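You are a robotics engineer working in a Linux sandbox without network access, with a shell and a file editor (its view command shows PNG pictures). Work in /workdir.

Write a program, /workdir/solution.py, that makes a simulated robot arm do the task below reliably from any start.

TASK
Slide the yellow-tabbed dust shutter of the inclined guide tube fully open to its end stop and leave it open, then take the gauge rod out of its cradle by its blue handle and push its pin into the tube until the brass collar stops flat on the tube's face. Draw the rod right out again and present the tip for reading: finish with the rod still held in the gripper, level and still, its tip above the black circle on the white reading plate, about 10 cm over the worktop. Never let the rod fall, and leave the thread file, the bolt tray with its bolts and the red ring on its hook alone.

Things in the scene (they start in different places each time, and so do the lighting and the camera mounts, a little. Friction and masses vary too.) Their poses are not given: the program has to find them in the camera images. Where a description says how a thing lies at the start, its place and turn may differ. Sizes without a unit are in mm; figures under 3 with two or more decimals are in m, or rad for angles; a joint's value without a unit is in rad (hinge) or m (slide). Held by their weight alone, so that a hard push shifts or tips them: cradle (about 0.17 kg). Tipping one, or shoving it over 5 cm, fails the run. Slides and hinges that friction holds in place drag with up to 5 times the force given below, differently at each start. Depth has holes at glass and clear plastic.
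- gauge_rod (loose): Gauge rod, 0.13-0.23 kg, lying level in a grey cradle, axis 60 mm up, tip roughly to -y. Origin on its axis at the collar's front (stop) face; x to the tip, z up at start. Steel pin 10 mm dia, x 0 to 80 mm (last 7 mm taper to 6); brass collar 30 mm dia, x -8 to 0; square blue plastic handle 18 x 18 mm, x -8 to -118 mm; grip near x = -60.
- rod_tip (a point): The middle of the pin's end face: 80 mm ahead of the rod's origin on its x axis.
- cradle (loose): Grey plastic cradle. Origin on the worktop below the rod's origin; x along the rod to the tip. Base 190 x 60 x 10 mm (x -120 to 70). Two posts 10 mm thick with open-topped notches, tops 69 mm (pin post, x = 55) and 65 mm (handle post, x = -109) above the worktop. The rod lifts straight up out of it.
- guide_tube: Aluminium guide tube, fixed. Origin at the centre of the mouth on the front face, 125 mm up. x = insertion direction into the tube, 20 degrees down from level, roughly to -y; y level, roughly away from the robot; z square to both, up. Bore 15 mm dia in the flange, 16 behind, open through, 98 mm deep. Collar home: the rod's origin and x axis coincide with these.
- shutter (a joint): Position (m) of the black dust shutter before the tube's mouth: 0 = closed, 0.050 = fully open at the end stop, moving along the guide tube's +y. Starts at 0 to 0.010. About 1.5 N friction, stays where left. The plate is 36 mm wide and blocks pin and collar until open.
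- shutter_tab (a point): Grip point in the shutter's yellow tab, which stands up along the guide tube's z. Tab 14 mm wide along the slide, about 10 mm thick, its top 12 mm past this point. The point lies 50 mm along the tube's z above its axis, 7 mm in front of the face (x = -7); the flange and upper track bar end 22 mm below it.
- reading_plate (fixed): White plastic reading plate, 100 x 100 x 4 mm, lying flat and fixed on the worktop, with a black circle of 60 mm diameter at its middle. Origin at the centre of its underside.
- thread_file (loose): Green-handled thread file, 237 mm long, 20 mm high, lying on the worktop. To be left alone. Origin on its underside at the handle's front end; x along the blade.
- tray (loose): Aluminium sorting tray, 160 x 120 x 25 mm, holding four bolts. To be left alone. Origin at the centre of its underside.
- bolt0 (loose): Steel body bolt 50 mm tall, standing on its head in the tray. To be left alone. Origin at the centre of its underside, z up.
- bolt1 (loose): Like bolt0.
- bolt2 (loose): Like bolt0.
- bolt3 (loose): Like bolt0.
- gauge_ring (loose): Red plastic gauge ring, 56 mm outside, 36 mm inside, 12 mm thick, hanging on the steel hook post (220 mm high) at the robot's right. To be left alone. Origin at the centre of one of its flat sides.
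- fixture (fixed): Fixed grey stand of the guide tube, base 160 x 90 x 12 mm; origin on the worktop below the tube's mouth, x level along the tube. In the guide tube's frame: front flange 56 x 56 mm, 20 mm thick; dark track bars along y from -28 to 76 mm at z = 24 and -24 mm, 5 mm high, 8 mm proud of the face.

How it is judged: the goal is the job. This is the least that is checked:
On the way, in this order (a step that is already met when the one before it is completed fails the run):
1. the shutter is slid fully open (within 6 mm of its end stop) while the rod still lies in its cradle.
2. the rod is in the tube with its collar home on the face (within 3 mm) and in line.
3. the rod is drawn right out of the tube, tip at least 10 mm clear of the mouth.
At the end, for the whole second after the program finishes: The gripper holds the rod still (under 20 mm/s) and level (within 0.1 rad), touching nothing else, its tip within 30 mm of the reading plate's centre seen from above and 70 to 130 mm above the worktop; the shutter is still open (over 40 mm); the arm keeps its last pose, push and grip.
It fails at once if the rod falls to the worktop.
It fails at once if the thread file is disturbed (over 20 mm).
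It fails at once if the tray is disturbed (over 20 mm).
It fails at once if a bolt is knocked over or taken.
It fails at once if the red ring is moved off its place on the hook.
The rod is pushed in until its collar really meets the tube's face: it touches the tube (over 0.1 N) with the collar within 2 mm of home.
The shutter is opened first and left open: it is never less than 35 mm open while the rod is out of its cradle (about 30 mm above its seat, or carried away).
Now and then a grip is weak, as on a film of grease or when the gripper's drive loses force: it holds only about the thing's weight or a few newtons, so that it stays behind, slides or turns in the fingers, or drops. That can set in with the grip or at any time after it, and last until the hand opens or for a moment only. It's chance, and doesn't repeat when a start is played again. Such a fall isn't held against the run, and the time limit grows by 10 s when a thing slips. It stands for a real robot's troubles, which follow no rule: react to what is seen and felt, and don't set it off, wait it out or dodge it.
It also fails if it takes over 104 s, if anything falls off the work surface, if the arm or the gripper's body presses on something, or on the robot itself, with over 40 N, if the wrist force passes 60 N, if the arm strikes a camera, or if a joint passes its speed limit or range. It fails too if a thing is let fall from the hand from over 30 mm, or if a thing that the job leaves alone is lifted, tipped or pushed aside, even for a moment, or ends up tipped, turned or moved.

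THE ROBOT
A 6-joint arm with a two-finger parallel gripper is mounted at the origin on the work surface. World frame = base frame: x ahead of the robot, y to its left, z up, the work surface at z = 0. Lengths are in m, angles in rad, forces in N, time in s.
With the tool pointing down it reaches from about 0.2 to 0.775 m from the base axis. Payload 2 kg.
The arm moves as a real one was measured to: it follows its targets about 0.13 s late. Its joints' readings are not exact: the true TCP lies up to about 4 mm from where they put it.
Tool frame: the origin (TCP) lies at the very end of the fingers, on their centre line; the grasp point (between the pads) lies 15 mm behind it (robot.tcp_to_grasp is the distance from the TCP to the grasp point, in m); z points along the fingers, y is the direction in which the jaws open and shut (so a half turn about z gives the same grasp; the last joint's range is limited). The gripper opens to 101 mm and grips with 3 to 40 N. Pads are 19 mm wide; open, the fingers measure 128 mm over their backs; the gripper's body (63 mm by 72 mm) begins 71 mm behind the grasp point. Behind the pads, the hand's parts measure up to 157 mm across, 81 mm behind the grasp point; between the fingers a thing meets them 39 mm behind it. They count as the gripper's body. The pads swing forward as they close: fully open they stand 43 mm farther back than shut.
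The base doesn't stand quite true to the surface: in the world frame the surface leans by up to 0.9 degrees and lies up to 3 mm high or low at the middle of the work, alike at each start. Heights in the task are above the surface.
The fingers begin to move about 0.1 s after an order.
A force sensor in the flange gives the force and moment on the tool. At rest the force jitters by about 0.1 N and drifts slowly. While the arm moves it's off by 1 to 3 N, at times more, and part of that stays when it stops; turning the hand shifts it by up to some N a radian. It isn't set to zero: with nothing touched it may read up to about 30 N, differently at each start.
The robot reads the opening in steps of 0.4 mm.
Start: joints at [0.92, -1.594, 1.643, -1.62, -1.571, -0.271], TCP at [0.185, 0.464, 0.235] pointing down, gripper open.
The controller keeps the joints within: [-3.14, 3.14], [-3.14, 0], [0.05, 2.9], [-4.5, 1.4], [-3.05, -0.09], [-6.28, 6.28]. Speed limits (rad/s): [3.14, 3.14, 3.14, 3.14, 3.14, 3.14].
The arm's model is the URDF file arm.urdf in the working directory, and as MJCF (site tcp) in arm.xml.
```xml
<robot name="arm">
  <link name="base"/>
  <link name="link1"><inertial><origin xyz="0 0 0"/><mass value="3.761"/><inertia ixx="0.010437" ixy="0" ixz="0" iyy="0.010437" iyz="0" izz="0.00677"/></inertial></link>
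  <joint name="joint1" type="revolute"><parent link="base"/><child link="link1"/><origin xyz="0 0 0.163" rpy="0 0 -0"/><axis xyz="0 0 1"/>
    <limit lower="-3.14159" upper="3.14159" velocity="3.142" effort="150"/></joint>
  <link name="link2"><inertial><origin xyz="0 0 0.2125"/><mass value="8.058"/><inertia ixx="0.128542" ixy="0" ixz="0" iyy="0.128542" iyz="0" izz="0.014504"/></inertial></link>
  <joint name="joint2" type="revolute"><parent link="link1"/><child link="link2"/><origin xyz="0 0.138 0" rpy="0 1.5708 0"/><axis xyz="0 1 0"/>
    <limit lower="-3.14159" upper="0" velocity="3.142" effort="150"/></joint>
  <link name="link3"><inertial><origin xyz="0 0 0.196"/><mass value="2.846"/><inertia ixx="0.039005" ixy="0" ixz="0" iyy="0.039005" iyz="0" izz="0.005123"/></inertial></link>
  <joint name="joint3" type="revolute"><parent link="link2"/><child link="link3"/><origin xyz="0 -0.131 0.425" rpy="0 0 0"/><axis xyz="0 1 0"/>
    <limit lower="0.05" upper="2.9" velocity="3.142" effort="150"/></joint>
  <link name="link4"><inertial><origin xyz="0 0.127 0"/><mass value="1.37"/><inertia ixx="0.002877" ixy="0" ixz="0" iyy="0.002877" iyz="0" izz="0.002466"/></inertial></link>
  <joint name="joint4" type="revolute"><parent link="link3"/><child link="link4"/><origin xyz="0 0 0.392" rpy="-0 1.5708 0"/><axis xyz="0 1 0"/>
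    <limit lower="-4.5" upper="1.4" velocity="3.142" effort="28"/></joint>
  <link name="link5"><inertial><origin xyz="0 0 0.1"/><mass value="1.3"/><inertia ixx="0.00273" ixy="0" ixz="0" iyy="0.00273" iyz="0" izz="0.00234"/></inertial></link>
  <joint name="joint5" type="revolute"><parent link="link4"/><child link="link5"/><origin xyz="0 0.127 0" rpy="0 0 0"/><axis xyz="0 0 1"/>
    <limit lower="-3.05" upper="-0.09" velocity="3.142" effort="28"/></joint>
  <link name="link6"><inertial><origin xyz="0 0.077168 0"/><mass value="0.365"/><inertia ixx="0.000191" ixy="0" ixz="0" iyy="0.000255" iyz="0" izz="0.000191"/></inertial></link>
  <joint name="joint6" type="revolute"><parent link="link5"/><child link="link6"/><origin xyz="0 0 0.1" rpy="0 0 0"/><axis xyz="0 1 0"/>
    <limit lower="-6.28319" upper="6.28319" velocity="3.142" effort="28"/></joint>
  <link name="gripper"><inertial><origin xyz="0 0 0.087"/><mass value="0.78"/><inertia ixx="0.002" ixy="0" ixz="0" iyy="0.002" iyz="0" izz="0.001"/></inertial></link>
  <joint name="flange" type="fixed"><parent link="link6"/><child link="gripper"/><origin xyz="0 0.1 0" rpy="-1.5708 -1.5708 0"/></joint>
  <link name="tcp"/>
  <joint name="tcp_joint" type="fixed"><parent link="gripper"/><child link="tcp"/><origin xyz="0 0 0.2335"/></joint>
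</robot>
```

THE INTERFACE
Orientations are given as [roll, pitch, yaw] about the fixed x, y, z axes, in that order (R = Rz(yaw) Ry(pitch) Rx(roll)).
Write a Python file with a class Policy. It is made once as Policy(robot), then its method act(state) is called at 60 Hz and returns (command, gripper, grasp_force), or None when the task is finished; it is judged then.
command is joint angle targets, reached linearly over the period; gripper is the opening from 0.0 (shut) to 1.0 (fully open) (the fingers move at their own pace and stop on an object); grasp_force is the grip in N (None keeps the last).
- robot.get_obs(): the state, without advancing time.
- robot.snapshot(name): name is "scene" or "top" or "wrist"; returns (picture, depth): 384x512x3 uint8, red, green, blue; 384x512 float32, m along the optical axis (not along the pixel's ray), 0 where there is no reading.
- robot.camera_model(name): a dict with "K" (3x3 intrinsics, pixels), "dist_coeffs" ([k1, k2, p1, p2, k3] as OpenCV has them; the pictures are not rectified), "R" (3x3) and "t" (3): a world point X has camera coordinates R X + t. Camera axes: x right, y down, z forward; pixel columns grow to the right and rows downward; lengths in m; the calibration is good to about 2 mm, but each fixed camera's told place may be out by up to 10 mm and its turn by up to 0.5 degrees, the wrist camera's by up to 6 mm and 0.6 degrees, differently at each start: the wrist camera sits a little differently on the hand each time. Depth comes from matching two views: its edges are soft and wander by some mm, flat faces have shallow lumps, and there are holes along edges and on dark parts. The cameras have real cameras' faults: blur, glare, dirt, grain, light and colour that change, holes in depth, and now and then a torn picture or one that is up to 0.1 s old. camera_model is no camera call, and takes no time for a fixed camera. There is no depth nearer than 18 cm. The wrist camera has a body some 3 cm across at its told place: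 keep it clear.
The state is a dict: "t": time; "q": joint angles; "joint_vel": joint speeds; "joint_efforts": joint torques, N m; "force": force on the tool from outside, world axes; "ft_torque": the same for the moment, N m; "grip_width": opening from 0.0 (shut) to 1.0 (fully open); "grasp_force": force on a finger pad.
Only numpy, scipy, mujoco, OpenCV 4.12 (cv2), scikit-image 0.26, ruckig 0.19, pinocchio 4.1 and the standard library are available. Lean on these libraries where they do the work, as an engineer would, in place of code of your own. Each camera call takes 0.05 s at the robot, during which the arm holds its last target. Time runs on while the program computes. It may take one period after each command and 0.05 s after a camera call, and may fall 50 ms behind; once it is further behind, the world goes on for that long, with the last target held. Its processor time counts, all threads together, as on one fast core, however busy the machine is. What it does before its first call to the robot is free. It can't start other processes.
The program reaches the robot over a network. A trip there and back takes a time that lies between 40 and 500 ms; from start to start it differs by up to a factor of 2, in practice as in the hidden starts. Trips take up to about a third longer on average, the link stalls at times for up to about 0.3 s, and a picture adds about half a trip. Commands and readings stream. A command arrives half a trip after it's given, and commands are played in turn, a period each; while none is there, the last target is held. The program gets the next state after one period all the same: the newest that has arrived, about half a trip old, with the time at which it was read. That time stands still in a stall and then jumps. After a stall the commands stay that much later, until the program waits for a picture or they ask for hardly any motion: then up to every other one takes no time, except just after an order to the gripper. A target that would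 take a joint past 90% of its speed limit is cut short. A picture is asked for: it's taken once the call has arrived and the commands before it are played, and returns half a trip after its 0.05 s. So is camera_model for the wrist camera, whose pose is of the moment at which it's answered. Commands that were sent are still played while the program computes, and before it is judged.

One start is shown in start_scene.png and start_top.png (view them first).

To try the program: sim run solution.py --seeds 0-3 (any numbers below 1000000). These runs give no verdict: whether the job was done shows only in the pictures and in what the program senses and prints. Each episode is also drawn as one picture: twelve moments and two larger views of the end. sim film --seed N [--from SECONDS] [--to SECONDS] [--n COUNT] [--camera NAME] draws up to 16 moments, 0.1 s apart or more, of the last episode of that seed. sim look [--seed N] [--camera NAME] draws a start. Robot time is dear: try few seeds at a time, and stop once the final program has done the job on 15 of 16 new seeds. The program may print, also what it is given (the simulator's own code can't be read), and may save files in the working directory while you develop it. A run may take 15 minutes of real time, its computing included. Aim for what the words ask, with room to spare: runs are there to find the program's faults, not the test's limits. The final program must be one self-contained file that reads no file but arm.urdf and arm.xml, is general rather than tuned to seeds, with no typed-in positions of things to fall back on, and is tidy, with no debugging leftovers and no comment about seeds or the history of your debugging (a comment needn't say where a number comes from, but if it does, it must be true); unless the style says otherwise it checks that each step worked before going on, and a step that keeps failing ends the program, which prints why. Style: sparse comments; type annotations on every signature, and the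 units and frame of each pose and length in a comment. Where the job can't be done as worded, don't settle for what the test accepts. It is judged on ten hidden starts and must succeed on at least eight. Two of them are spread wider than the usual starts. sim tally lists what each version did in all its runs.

View /workdir/start_scene.png

View /workdir/start_top.png

```bash
cd /workdir; ls -la; cat arm.xml; sim --help; nproc; python -V
```

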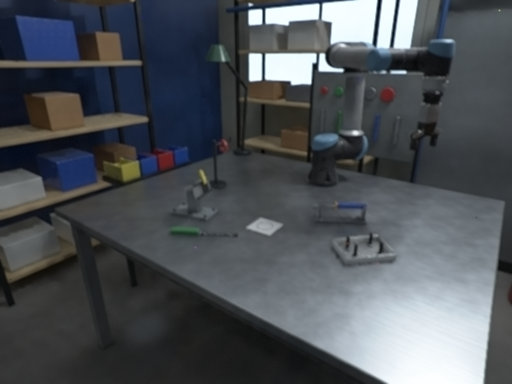

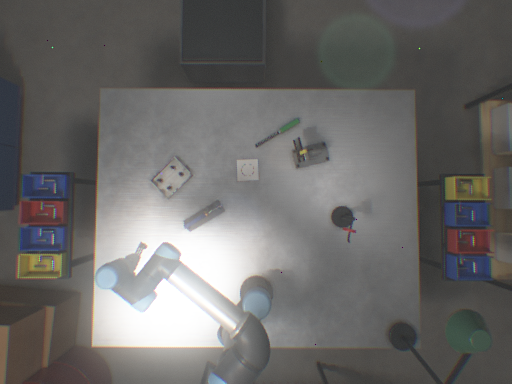

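```text
total 456
drwxr-xr-x  3 agent agent   4096 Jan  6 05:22 .
drwxr-xr-x 23 root  root    4096 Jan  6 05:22 ..
-rw-r--r--  1 agent agent   2854 Jan  1  1970 arm.urdf
-rw-r--r--  1 agent agent   1909 Jan  1  1970 arm.xml
drwxr-xr-x  2 agent agent   4096 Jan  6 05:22 pics
-rw-r--r--  1 agent agent 200136 Jan  1  1970 start_scene.png
-rw-r--r--  1 agent agent 244571 Jan  1  1970 start_top.png
<mujoco model="arm">
  <compiler angle="radian" eulerseq="XYZ"/>
  <worldbody>
    <body name="link1" pos="0 0 0.163" euler="0 0 -0">
      <joint name="joint1" axis="0 0 1" range="-3.14159 3.14159" armature="2.91"/>
      <inertial pos="0 0 0" mass="3.761" fullinertia="0.010437 0.010437 0.00677 0 0 0"/>
      <body name="link2" pos="0 0.138 0" euler="0 1.5708 0">
        <joint name="joint2" axis="0 1 0" range="-3.14159 0" armature="2.91"/>
        <inertial pos="0 0 0.2125" mass="8.058" fullinertia="0.128542 0.128542 0.014504 0 0 0"/>
        <body name="link3" pos="0 -0.131 0.425" euler="0 0 0">
          <joint name="joint3" axis="0 1 0" range="0.05 2.9" armature="2.58"/>
          <inertial pos="0 0 0.196" mass="2.846" fullinertia="0.039005 0.039005 0.005123 0 0 0"/>
          <body name="link4" pos="0 0 0.392" euler="-0 1.5708 0">
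            <joint name="joint4" axis="0 1 0" range="-4.5 1.4" armature="0.302"/>
            <inertial pos="0 0.127 0" mass="1.37" fullinertia="0.002877 0.002877 0.002466 0 0 0"/>
            <body name="link5" pos="0 0.127 0" euler="0 0 0">
              <joint name="joint5" axis="0 0 1" range="-3.05 -0.09" armature="0.297"/>
              <inertial pos="0 0 0.1" mass="1.3" fullinertia="0.00273 0.00273 0.00234 0 0 0"/>
              <body name="link6" pos="0 0 0.1" euler="0 0 0">
                <joint name="joint6" axis="0 1 0" range="-6.28319 6.28319" armature="0.292"/>
                <inertial pos="0 0.077168 0" mass="0.365" fullinertia="0.000191 0.000255 0.000191 0 0 0"/>
                <body name="gripper" pos="0 0.1 0" euler="-1.5708 -1.5708 0">
                  <inertial pos="0 0 0.087" mass="0.78" diaginertia="0.002 0.002 0.001"/>
                  <site name="tcp" pos="0 0 0.2335"/>
                </body>
              </body>
            </body>
          </body>
        </body>
      </body>
    </body>
  </worldbody>
</mujoco>usage: sim [-h] {run,look,film,tally} ...

positional arguments:
  {run,look,film,tally}

options:
  -h, --help            show this help message and exit
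4
Python 3.13.15
```

```bash
cd /workdir; for c in run look film tally; do sim $c --help; done; ls pics; sim tally
```

```text
usage: sim run [-h] [--seeds SEEDS] [--film] program

positional arguments:
  program

options:
  -h, --help     show this help message and exit
  --seeds SEEDS
  --film
usage: sim look [-h] [--seed SEED] [--camera CAMERA]

options:
  -h, --help       show this help message and exit
  --seed SEED
  --camera CAMERA
usage: sim film [-h] [--seed SEED] [--from START] [--to STOP] [--n N]
                [--camera CAMERA]

options:
  -h, --help       show this help message and exit
  --seed SEED
  --from START
  --to STOP
  --n N
  --camera CAMERA
usage: sim tally [-h] [program]

positional arguments:
  program

options:
  -h, --help  show this help message and exit
no runs yet
```

```bash
cd /workdir; mkdir -p dev data; cat > dev/probe0.py <<'E'
import numpy as np, pickle, time, os
class Policy:
    def __init__(s, robot):
        s.r=robot; s.n=0; s.log=[]
    def act(s, st):
        r=s.r
        if s.n==0:
            print(st, r.tcp_to_grasp, [a for a in dir(r) if not a.startswith('_')])
            d={}
            for c in ['top','scene','wrist']:
                t0=r.get_obs()['t']
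                im,dp=r.snapshot(c); t1=r.get_obs()['t']; m=r.camera_model(c)
                d[c]=(im,dp,m); print(c,t0,t1,r.get_obs()['t'],m)
            d['q']=st['q']
            k=len([f for f in os.listdir('/workdir/data') if f.startswith('p0_')])
            pickle.dump(d,open(f'/workdir/data/p0_{k}_{os.getpid()}.pkl','wb'))
        s.n+=1
        if s.n>2: return None
        return st['q'],1.0,None
E
sim run dev/probe0.py --seeds 0-3; ls data pics
```

```text
seed 0: ran (2.89 s)
  peaks (forces smoothed over 0.04 s; joint_speed as a share of its limit): {'wrist_N': 0.03, 'joint_speed': 0.0}
  printed:
    {'t': 0.0, 'q': array([ 0.91968 , -1.593912,  1.643448, -1.620288, -1.5708  , -0.271368]), 'joint_vel': array([ 0.00078502, -0.00055198, -0.00250529, -0.0008526 , -0.00166396,
            0.00015477]), 'joint_efforts': array([ 3.12441856e-01, -2.19829281e+01, -2.24753903e+01, -2.37569896e+00,
           -3.78847509e-03,  1.79979324e-03]), 'force': array([ 3.0049045 ,  5.29843753, -8.84445509]), 'ft_torque': array([ 0.12954249, -0.1689977 , -0.0567489 ]), 'grasp_force': 0.0, 'grip_width': 0.9985119047619048} 0.015 ['IKError', 'camera_model', 'get_obs', 'snapshot', 'tcp_to_grasp']
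    top 0.0 0.2667 0.2667 {'K': array([[391.672,   0.   , 253.028],
           [  0.   , 391.672, 173.652],
           [  0.   ,   0.   ,   1.   ]]), 'dist_coeffs': array([0., 0., 0., 0., 0.]), 'R': array([[-0.0101509 , -0.99991538, -0.00813569],
           [-0.99550574,  0.01087156, -0.09407513],
           [ 0.09415562,  0.00714418, -0.99553186]]), 't': array([0.00307323, 0.56525616, 1.76048685])}
    scene 0.2667 0.6417 0.6417 {'K': array([[338.336,   0.   , 255.5  ],
           [  0.   , 338.336, 191.5  ],
           [  0.   ,   0.   ,   1.   ]]), 'dist_coeffs': array([-0.05,  0.06,  0.  ,  0.  ,  0.  ]), 'R': array([[-0.59636562,  0.80262869,  0.01162892],
           [ 0.3096419 ,  0.24338628, -0.91917627],
           [-0.74058756, -0.54456433, -0.39367468]]), 't': array([ 0.31036187, -0.05625352,  1.68564672])}
    wrist 0.6417 1.0417 1.325 {'K': array([[314.776,   0.   , 253.988],
           [  0.   , 314.296, 188.924],
           [  0.   ,   0.   ,   1.   ]]), 'dist_coeffs': array([-0.05395,  0.05936, -0.00029,  0.0005 , -0.01968]), 'R': array([[ 9.28603661e-01, -3.71072473e-01,  6.78276400e-04],
           [-3.42811639e-01, -8.57178774e-01,  3.84349750e-01],
           [-1.42040208e-01, -3.57141106e-01, -9.23187310e-01]]), 't': array([-0.02423962,  0.38421481,  0.60300265])}
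seed 1: ran (2.87 s)
  peaks (forces smoothed over 0.04 s; joint_speed as a share of its limit): {'wrist_N': 0.03, 'joint_speed': 0.0}
  printed:
    {'t': 0.0, 'q': array([ 0.919704, -1.593888,  1.6434  , -1.620324, -1.570788, -0.271284]), 'joint_vel': array([-0.00056578,  0.00040023, -0.00221718, -0.00012092,  0.00209489,
            0.00185916]), 'joint_efforts': array([ 3.13408833e-01, -2.19887754e+01, -2.24731834e+01, -2.37503675e+00,
            1.13902287e-03,  4.16862165e-03]), 'force': array([ 0.65724498, -5.39124169, -2.28983823]), 'ft_torque': array([-0.05282209,  0.0237446 , -0.06354498]), 'grasp_force': 0.0, 'grip_width': 0.9985119047619048} 0.015 ['IKError', 'camera_model', 'get_obs', 'snapshot', 'tcp_to_grasp']
    top 0.0 0.2667 0.2667 {'K': array([[391.672,   0.   , 253.028],
           [  0.   , 391.672, 173.652],
           [  0.   ,   0.   ,   1.   ]]), 'dist_coeffs': array([0., 0., 0., 0., 0.]), 'R': array([[-0.01986062, -0.99968473, -0.01536187],
           [-0.99470871,  0.02130615, -0.10050184],
           [ 0.10079746,  0.01328456, -0.99481827]]), 't': array([0.03172951, 0.55569648, 1.77641624])}
    scene 0.2667 0.6417 0.6417 {'K': array([[338.336,   0.   , 255.5  ],
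           [  0.   , 338.336, 191.5  ],
           [  0.   ,   0.   ,   1.   ]]), 'dist_coeffs': array([-0.05,  0.06,  0.  ,  0.  ,  0.  ]), 'R': array([[-0.58013212,  0.81447204,  0.00905711],
           [ 0.30306975,  0.22616497, -0.92574194],
           [-0.75603932, -0.53430769, -0.3780474 ]]), 't': array([ 0.29977665, -0.06717146,  1.6687252 ])}
    wrist 0.6417 1.075 1.2917 {'K': array([[314.776,   0.   , 253.988],
           [  0.   , 314.296, 188.924],
           [  0.   ,   0.   ,   1.   ]]), 'dist_coeffs': array([-0.05395,  0.05936, -0.00029,  0.0005 , -0.01968]), 'R': array([[ 9.28603680e-01, -3.71072426e-01,  6.78154781e-04],
           [-3.42811558e-01, -8.57178824e-01,  3.84349709e-01],
           [-1.42040279e-01, -3.57141034e-01, -9.23187327e-01]]), 't': array([-0.02424259,  0.3842151 ,  0.60300042])}
seed 2: ran (2.69 s)
  peaks (forces smoothed over 0.04 s; joint_speed as a share of its limit): {'wrist_N': 0.03, 'joint_speed': 0.0}
  printed:
    {'t': 0.0, 'q': array([ 0.919752, -1.593888,  1.643424, -1.620288, -1.570824, -0.27126 ]), 'joint_vel': array([-0.00080937, -0.00081935,  0.00069304,  0.00066515,  0.0011484 ,
           -0.00128155]), 'joint_efforts': array([ 3.12457875e-01, -2.19927060e+01, -2.24755646e+01, -2.37578786e+00,
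           -3.38386141e-03, -3.19591522e-03]), 'force': array([-0.22893339, -1.77478701, -7.68057847]), 'ft_torque': array([ 0.06958962,  0.10234723, -0.02507743]), 'grasp_force': 0.0, 'grip_width': 0.9985119047619048} 0.015 ['IKError', 'camera_model', 'get_obs', 'snapshot', 'tcp_to_grasp']
    top 0.0 0.2333 0.2333 {'K': array([[391.672,   0.   , 253.028],
           [  0.   , 391.672, 173.652],
           [  0.   ,   0.   ,   1.   ]]), 'dist_coeffs': array([0., 0., 0., 0., 0.]), 'R': array([[ 0.01380885, -0.99986808,  0.008552  ],
           [-0.99481089, -0.01460021, -0.10068826],
           [ 0.10079984, -0.00711723, -0.99488127]]), 't': array([-0.00981796,  0.57191848,  1.78509402])}
    scene 0.2333 0.575 0.575 {'K': array([[338.336,   0.   , 255.5  ],
           [  0.   , 338.336, 191.5  ],
           [  0.   ,   0.   ,   1.   ]]), 'dist_coeffs': array([-0.05,  0.06,  0.  ,  0.  ,  0.  ]), 'R': array([[-0.59688174,  0.80205426, -0.0210038 ],
           [ 0.32199994,  0.21548753, -0.92188999],
           [-0.73487974, -0.55702252, -0.386882  ]]), 't': array([ 0.33421403, -0.07792475,  1.69352064])}
    wrist 0.575 0.9417 1.15 {'K': array([[314.776,   0.   , 253.988],
           [  0.   , 314.296, 188.924],
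           [  0.   ,   0.   ,   1.   ]]), 'dist_coeffs': array([-0.05395,  0.05936, -0.00029,  0.0005 , -0.01968]), 'R': array([[ 9.28603698e-01, -3.71072380e-01,  6.78153185e-04],
           [-3.42811537e-01, -8.57178896e-01,  3.84349569e-01],
           [-1.42040211e-01, -3.57140910e-01, -9.23187386e-01]]), 't': array([-0.02424807,  0.3842194 ,  0.60299979])}
seed 3: ran (2.85 s)
  peaks (forces smoothed over 0.04 s; joint_speed as a share of its limit): {'wrist_N': 0.03, 'joint_speed': 0.0}
  printed:
    {'t': 0.0, 'q': array([ 0.919716, -1.593888,  1.6434  , -1.6203  , -1.570752, -0.271296]), 'joint_vel': array([-0.00113106,  0.00103188, -0.00033536,  0.00105399, -0.00042109,
           -0.00082283]), 'joint_efforts': array([ 3.08725739e-01, -2.19993098e+01, -2.24765692e+01, -2.37078516e+00,
           -1.27964964e-03, -6.23322290e-04]), 'force': array([2.6042882 , 0.21948236, 0.69235863]), 'ft_torque': array([ 0.00390833, -0.03604568, -0.01379916]), 'grasp_force': 0.0, 'grip_width': 0.9985119047619048} 0.015 ['IKError', 'camera_model', 'get_obs', 'snapshot', 'tcp_to_grasp']
    top 0.0 0.2667 0.2667 {'K': array([[391.672,   0.   , 253.028],
           [  0.   , 391.672, 173.652],
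           [  0.   ,   0.   ,   1.   ]]), 'dist_coeffs': array([0., 0., 0., 0., 0.]), 'R': array([[ 0.02361408, -0.99966763, -0.01034444],
           [-0.99672474, -0.02274151, -0.07760557],
           [ 0.07734453,  0.01214314, -0.99693047]]), 't': array([0.00417283, 0.54258117, 1.79706216])}
    scene 0.2667 0.675 0.675 {'K': array([[338.336,   0.   , 255.5  ],
           [  0.   , 338.336, 191.5  ],
           [  0.   ,   0.   ,   1.   ]]), 'dist_coeffs': array([-0.05,  0.06,  0.  ,  0.  ,  0.  ]), 'R': array([[-0.5940098 ,  0.80440738, -0.00900652],
           [ 0.31683345,  0.22364355, -0.92173756],
           [-0.73943825, -0.55037471, -0.38770962]]), 't': array([ 0.3333025 , -0.07164295,  1.68903371])}
    wrist 0.675 1.0583 1.2833 {'K': array([[314.776,   0.   , 253.988],
           [  0.   , 314.296, 188.924],
           [  0.   ,   0.   ,   1.   ]]), 'dist_coeffs': array([-0.05395,  0.05936, -0.00029,  0.0005 , -0.01968]), 'R': array([[ 9.28603610e-01, -3.71072600e-01,  6.78291707e-04],
           [-3.42811786e-01, -8.57178786e-01,  3.84349590e-01],
           [-1.42040185e-01, -3.57140943e-01, -9.23187377e-01]]), 't': array([-0.0242421 ,  0.38421575,  0.60300127])}
seed 0 drawn, picture: /workdir/pics/film_4_0.png
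seed 1 drawn, picture: /workdir/pics/film_4_1.png
seed 2 drawn, picture: /workdir/pics/film_4_2.png
seed 3 drawn, picture: /workdir/pics/film_4_3.png
4 run
data:
p0_0_943.pkl
p0_1_941.pkl
p0_2_945.pkl
p0_3_942.pkl

pics:
film_4_0.png
film_4_1.png
film_4_2.png
film_4_3.png
```

```bash
cd /workdir; cat > dev/v0.py <<'E'
import pickle,glob,cv2,numpy as np,mujoco
np.set_printoptions(precision=4,suppress=True)
m=mujoco.MjModel.from_xml_path('arm.xml');D=mujoco.MjData(m)
rows=[];rows2=[]
for f in sorted(glob.glob('data/p0_*')):
    d=pickle.load(open(f,'rb'))
    D.qpos[:]=d['q'];mujoco.mj_kinematics(m,D)
    Rt=D.site_xmat[0].reshape(3,3);p=D.site_xpos[0]
    c=d['wrist'][2];C=-c['R'].T@c['t']
    print(Rt,p,'\ncam in tool',Rt.T@(C-p),'\n',Rt.T@c['R'].T)
    im,dp,c=d['top']
    v,u=np.mgrid[:384,:512];K=c['K']
    X=np.stack([(u-K[0,2])/K[0,0]*dp,(v-K[1,2])/K[1,1]*dp,dp],-1);W=(X-c['t'])@c['R']
    h=cv2.applyColorMap(np.clip((W[...,2]+.03)/.2*255,0,255).astype('u1'),cv2.COLORMAP_JET);h[dp==0]=0
    rows.append(cv2.resize(np.hstack([im[80:280,120:400,::-1],h[80:280,120:400]]),None,fx=2.5,fy=2.5,interpolation=cv2.INTER_CUBIC))
    rows2.append(np.hstack([d['wrist'][0][...,::-1],d['scene'][0][...,::-1]]))
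cv2.imwrite('data/a.png',np.vstack(rows));cv2.imwrite('data/b.png',np.vstack(rows2))
E
python dev/v0.py
```

View /workdir/data/a.png

View /workdir/data/b.png

View /workdir/pics/film_4_0.png

```text
[[ 0.3707  0.9288 -0.    ]
 [ 0.9288 -0.3707 -0.    ]
 [-0.0001 -0.     -1.    ]] [0.1854 0.4643 0.235 ] 
cam in tool [ 0.0865  0.0242 -0.1741] 
 [[-0.0004 -0.9232 -0.3843]
 [ 1.     -0.0007  0.0005]
 [-0.0007 -0.3843  0.9232]]
[[ 0.3707  0.9287  0.    ]
 [ 0.9287 -0.3707  0.    ]
 [ 0.     -0.     -1.    ]] [0.1854 0.4644 0.235 ] 
cam in tool [ 0.0865  0.0242 -0.174 ] 
 [[-0.0004 -0.9232 -0.3844]
 [ 1.     -0.0006  0.0005]
 [-0.0007 -0.3844  0.9232]]
[[ 0.3707  0.9287 -0.    ]
 [ 0.9287 -0.3707  0.    ]
 [-0.     -0.     -1.    ]] [0.1853 0.4644 0.235 ] 
cam in tool [ 0.0865  0.0242 -0.174 ] 
 [[-0.0004 -0.9232 -0.3843]
 [ 1.     -0.0006  0.0005]
 [-0.0007 -0.3843  0.9232]]
[[ 0.3707  0.9287 -0.    ]
 [ 0.9287 -0.3707 -0.0001]
 [-0.0001  0.     -1.    ]] [0.1853 0.4644 0.235 ] 
cam in tool [ 0.0865  0.0242 -0.1741] 
 [[-0.0004 -0.9232 -0.3843]
 [ 1.     -0.0006  0.0005]
 [-0.0007 -0.3843  0.9232]]
```

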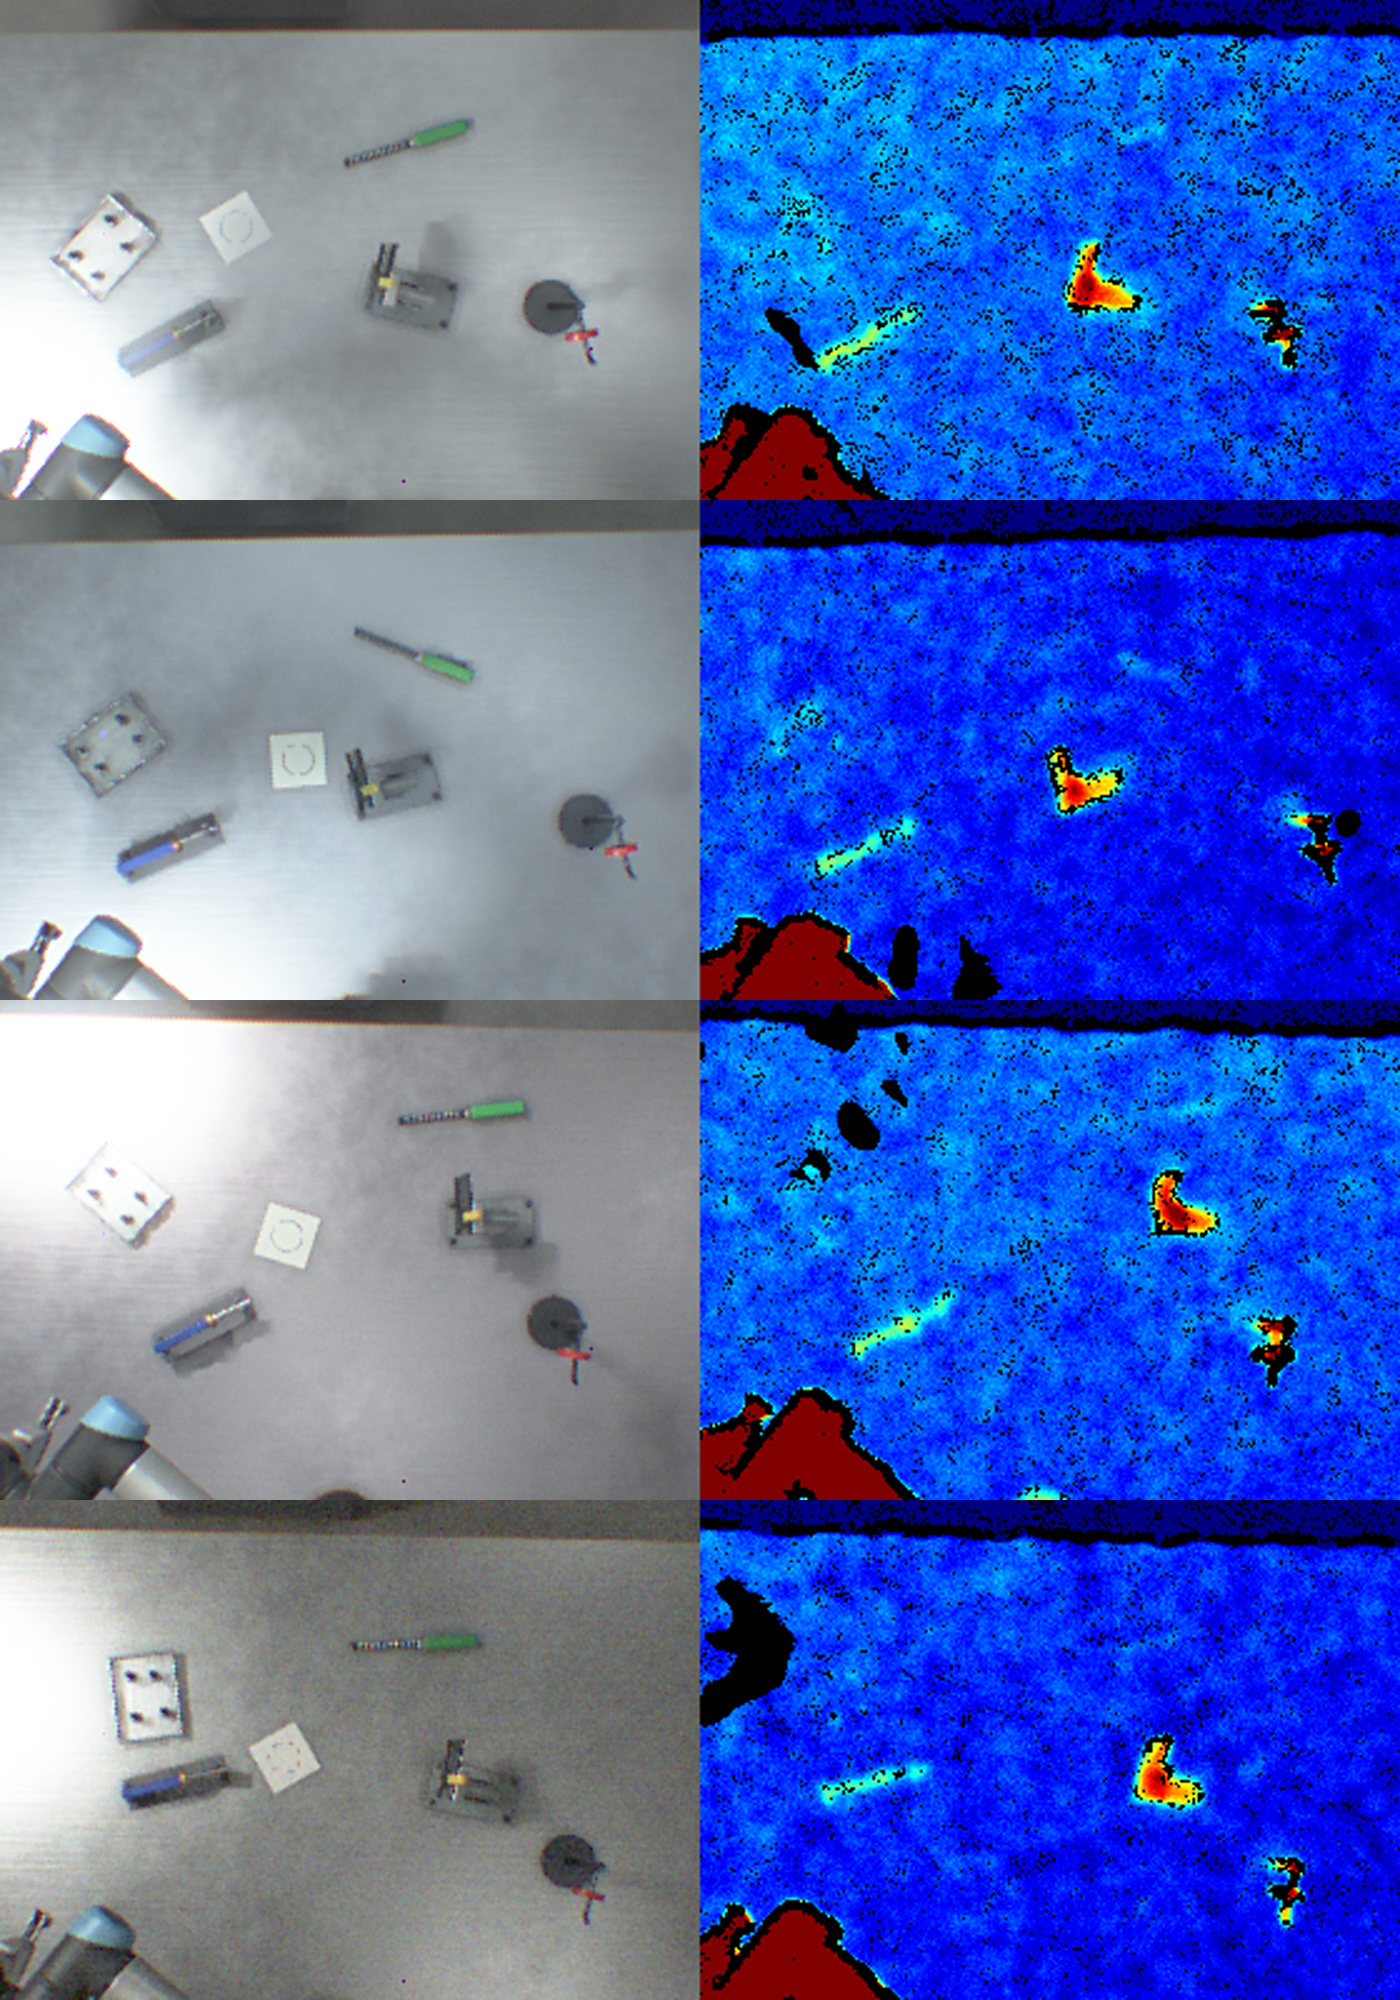

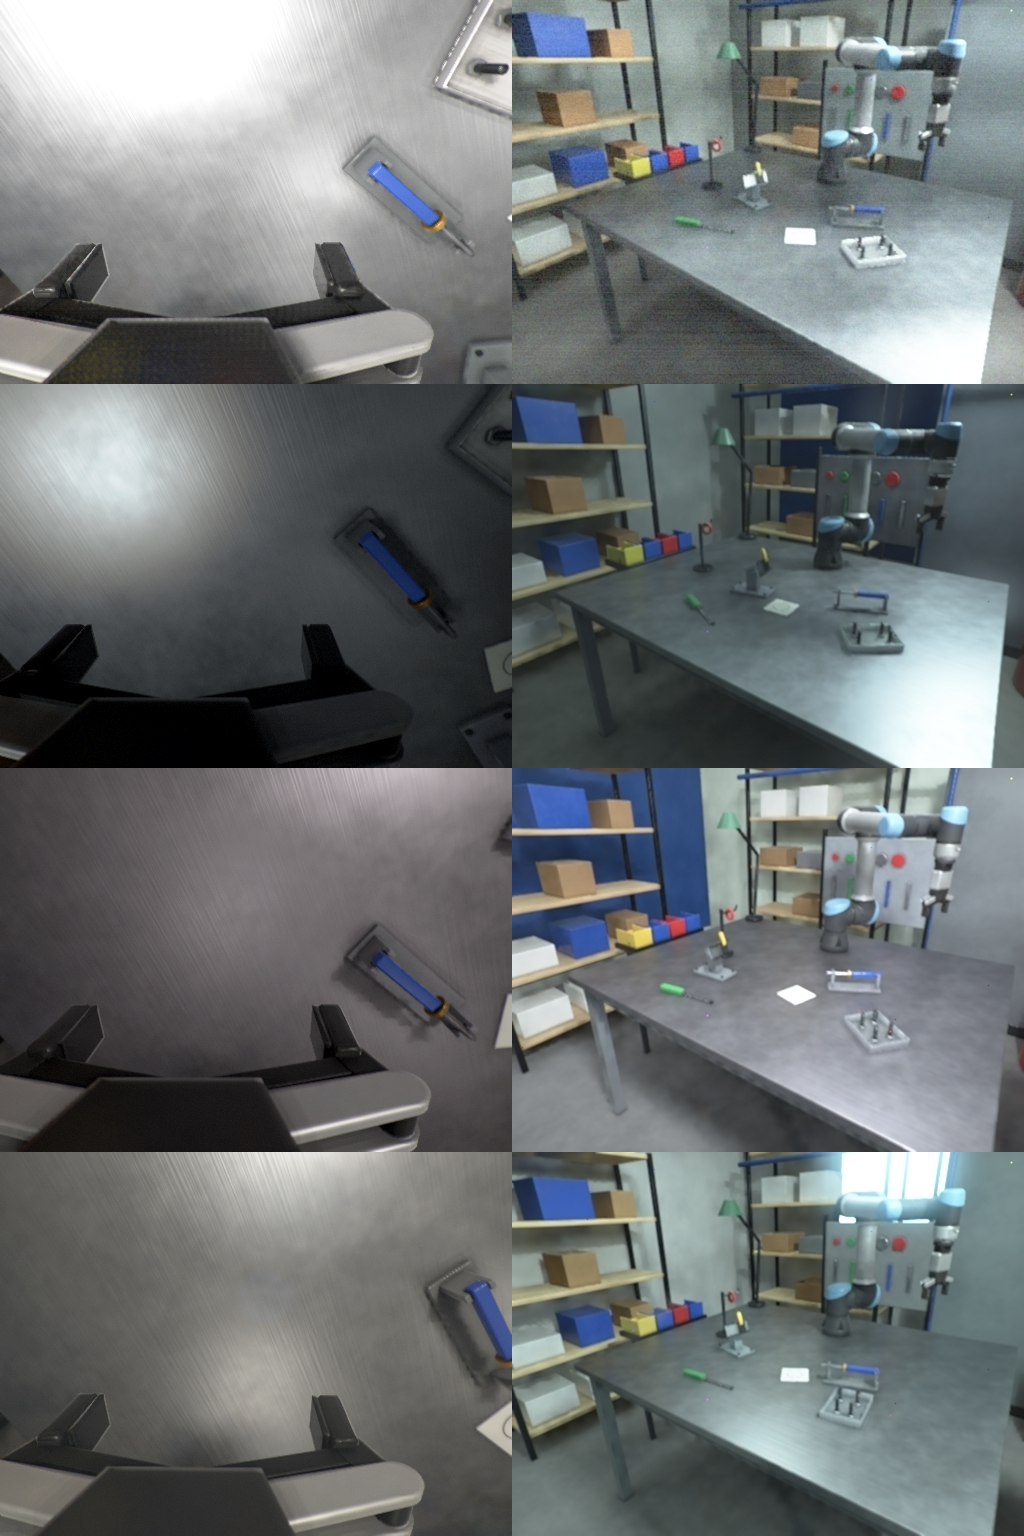

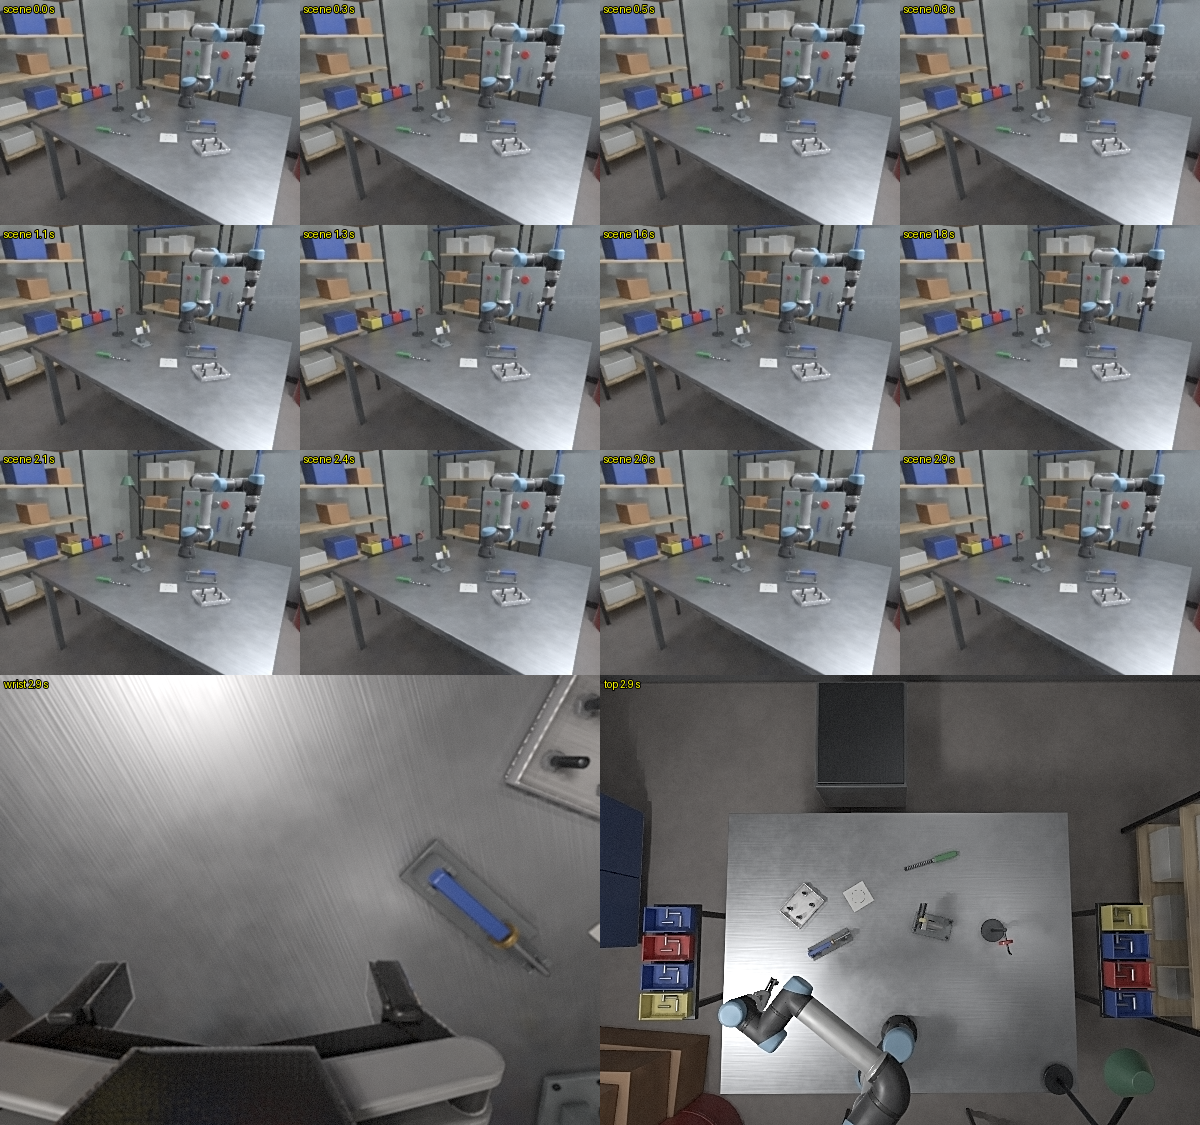

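```bash
cd /workdir; cat > dev/probe1.py <<'E'
import numpy as np, pickle, time, os, cv2, mujoco
from scipy.spatial.transform import Rotation as Rot
from scipy import ndimage as ndi
def T(R,p):
    M=np.eye(4);M[:3,:3]=R;M[:3,3]=p;return M
def Rz(a): return Rot.from_euler('z',a).as_matrix()
def Ry(a): return Rot.from_euler('y',a).as_matrix()
DOWN=np.diag([1.,-1,-1])
def toolR(yaw,tilt): return Rz(yaw)@Ry(-tilt)@DOWN
CAM=T(np.array([[-0.0004,-0.9232,-0.3843],[1,-0.0006,0.0005],[-0.0007,-0.3843,0.9232]]),[0.0865,0.0242,-0.1741])
def cloud(dp,c):
    v,u=np.mgrid[:384,:512]
    n=cv2.undistortPoints(np.stack([u,v],-1).reshape(-1,1,2).astype('f4'),c['K'],c['dist_coeffs']).reshape(384,512,2)
    return (np.dstack([n*dp[...,None],dp])-c['t'])@c['R']
class Policy:
    def __init__(s, robot):
        s.r=robot; s.m=mujoco.MjModel.from_xml_path('/workdir/arm.xml');s.d=mujoco.MjData(s.m)
        s.g=s.run(); s.grip=1.;s.f=20.;s.views={};s.log=[]
    def fk(s,q):
        s.d.qpos[:]=q;mujoco.mj_kinematics(s.m,s.d);return T(s.d.site_xmat[0].reshape(3,3),s.d.site_xpos[0])
    def ik(s,G,q):
        q=q.copy();J=np.zeros((6,6))
        for i in range(100):
            M=s.fk(q);e=np.r_[G[:3,3]-M[:3,3],Rot.from_matrix(G[:3,:3]@M[:3,:3].T).as_rotvec()]
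            if abs(e).max()<1e-6:break
            mujoco.mj_comPos(s.m,s.d);mujoco.mj_jacSite(s.m,s.d,J[:3],J[3:],0)
            dq=np.linalg.solve(J.T@J+1e-6*np.eye(6),J.T@e);q+=dq*min(1,.3/abs(dq).max())
        return q
    def move(s,G,v=.4,w=1.5):
        A=s.fk(s.q);r=Rot.from_matrix(G[:3,:3]@A[:3,:3].T).as_rotvec();d=G[:3,3]-A[:3,3]
        n=int(60*max(.5,1.875*np.linalg.norm(d)/v,1.875*np.linalg.norm(r)/w))
        for i in range(1,n+1):
            x=i/n;x=x**3*(10-15*x+6*x*x)
            s.q=s.ik(T(Rot.from_rotvec(r*x).as_matrix()@A[:3,:3],A[:3,3]+d*x),s.q);yield
    def wait(s,t):
        for i in range(int(t*60)):yield
    def snap(s,name,cam='wrist'):
        yield from s.wait(.4)
        im,dp=s.r.snapshot(cam);q=s.r.get_obs()['q'];c=s.r.camera_model(cam)
        s.views[name]=(im,dp,c,q,s.q.copy(),s.r.get_obs());return im,dp,c
    def look(s,name,p,yaw,tilt,dist,up=.2):
        R=toolR(yaw,tilt);ray=CAM[:3,:3]@np.array([0,-np.sin(up),np.cos(up)])
        yield from s.move(T(R,p-R@(CAM[:3,3]+dist*ray)))
        return (yield from s.snap(name))
    def run(s):
        im,dp,c=yield from s.snap('top','top')
        yield from s.snap('scene','scene')
        yield from s.snap('start')
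        W=cloud(dp,c);f=im.astype('f4');ok=(dp>0)&(W[...,0]>.25)&(W[...,0]<.85)&(abs(W[...,1])<.5)
        y=cv2.GaussianBlur(np.minimum(f[...,0],f[...,1])-f[...,2],(0,0),1)*(ok&(W[...,2]>.08)&(W[...,2]<.22))
        tab=W.reshape(-1,3)[y.argmax()].copy();tab[2]=.175
        b=cv2.GaussianBlur(f[...,2]-np.maximum(f[...,0],f[...,1]),(0,0),1.5)*(ok&(W[...,2]>.03)&(W[...,2]<.1)&(W[...,1]<.42)&(W[...,0]>.3))
        rod=W.reshape(-1,3)[b.argmax()].copy();rod[2]=.06
        print(tab,rod)
        mouth=tab+[0,.01,-.05]
        yield from s.look('f0',mouth,np.pi/2,0,.36)
        yield from s.look('f1',mouth,np.pi/2,-.45,.28)
        yield from s.look('f2',mouth,0,0,.32)
        yield from s.look('f3',mouth,-np.pi/2,0,.32)
        yield from s.look('f4',mouth,-np.pi/2,.35,.28,.4)
        yield from s.look('f5',mouth,-np.pi/2,.8,.26,.2)
        im,dp,c=yield from s.look('r0',rod,-np.pi/2,.2,.36,.1)
        def handle(im,dp,c):
            f=im.astype('f4');W=cloud(dp,c);k=(f[...,2]>1.5*f[...,0]+5)&(dp>0)&(W[...,2]>.04)&(W[...,2]<.09)
            P=W[k];m=P.mean(0);a=np.linalg.svd(P[:,:2]-m[:2],full_matrices=False)[2][0];a*=-np.sign(a[1]);print(m,a)
            m[2]=.06;return m,np.arctan2(a[1],a[0])
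        m,yaw=handle(im,dp,c)
        R=toolR(yaw,.65);G=T(R,m+R[:,2]*.014+.008*Rz(yaw)[:,0]);H=G.copy();H[:3,3]-=R[:,2]*.06
        s.grip=.5
        yield from s.move(H);yield from s.snap('r1')
        yield from s.move(G,.15);yield from s.snap('r2')
        s.grip=0;s.f=40;yield from s.wait(1.);yield from s.snap('r3')
        H=G.copy();H[2,3]+=.15
        yield from s.move(H,.2);yield from s.snap('r4')
        Rr=Rz(-np.pi/2)@Ry(.35);R=toolR(-np.pi/2,.3)
        yield from s.move(T(R,mouth-Rr[:,0]*.185+R[:,2]*.014));yield from s.snap('i0');yield from s.snap('is','scene')
        pickle.dump((s.views,s.log),open(f'/workdir/data/p1_{int(abs(tab[1])*1e3)}.pkl','wb'))
    def act(s, st):
        s.st=st
        if not hasattr(s,'q'): s.q=st['q'].copy()
        try: next(s.g)
        except StopIteration: return None
        s.log.append((st,s.q.copy()))
        return s.q,s.grip,s.f
E
sim run dev/probe1.py --seeds 0-2; ls data
```

```text
seed 0: ran (32.87 s)
  peaks (forces smoothed over 0.04 s; joint_speed as a share of its limit): {'wrist_N': 3.61, 'joint_speed': 0.48}
  printed:
    [ 0.46910899 -0.09008157  0.175     ] [0.34220118 0.37064692 0.06      ]
    [0.35324804 0.3329258  0.06918127] [ 0.48846891 -0.8725813 ]
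seed 1: stopped at 23.95 s: the force at the wrist passed 60 N (23.95 s)
  peaks (forces smoothed over 0.04 s; joint_speed as a share of its limit): {'wrist_N': 65.26, 'joint_speed': 0.48}
  printed:
    [ 0.45012572 -0.04303566  0.175     ] [0.32573312 0.39294752 0.06      ]
    [0.35609777 0.35060496 0.06980802] [-0.98727059 -0.15904959]
seed 2: ran (32.72 s)
  peaks (forces smoothed over 0.04 s; joint_speed as a share of its limit): {'wrist_N': 2.69, 'joint_speed': 0.49}
  printed:
    [ 0.48730609 -0.21169065  0.175     ] [0.47689802 0.30187771 0.06      ]
    [0.45521847 0.32791913 0.0677446 ] [ 0.27224467 -0.96222806]
seed 0 drawn, picture: /workdir/pics/film_7_0.png
seed 1 drawn, picture: /workdir/pics/film_7_1.png
seed 2 drawn, picture: /workdir/pics/film_7_2.png
3 run
a.png
b.png
p0_0_943.pkl
p0_1_941.pkl
p0_2_945.pkl
p0_3_942.pkl
p1_211.pkl
p1_90.pkl
```

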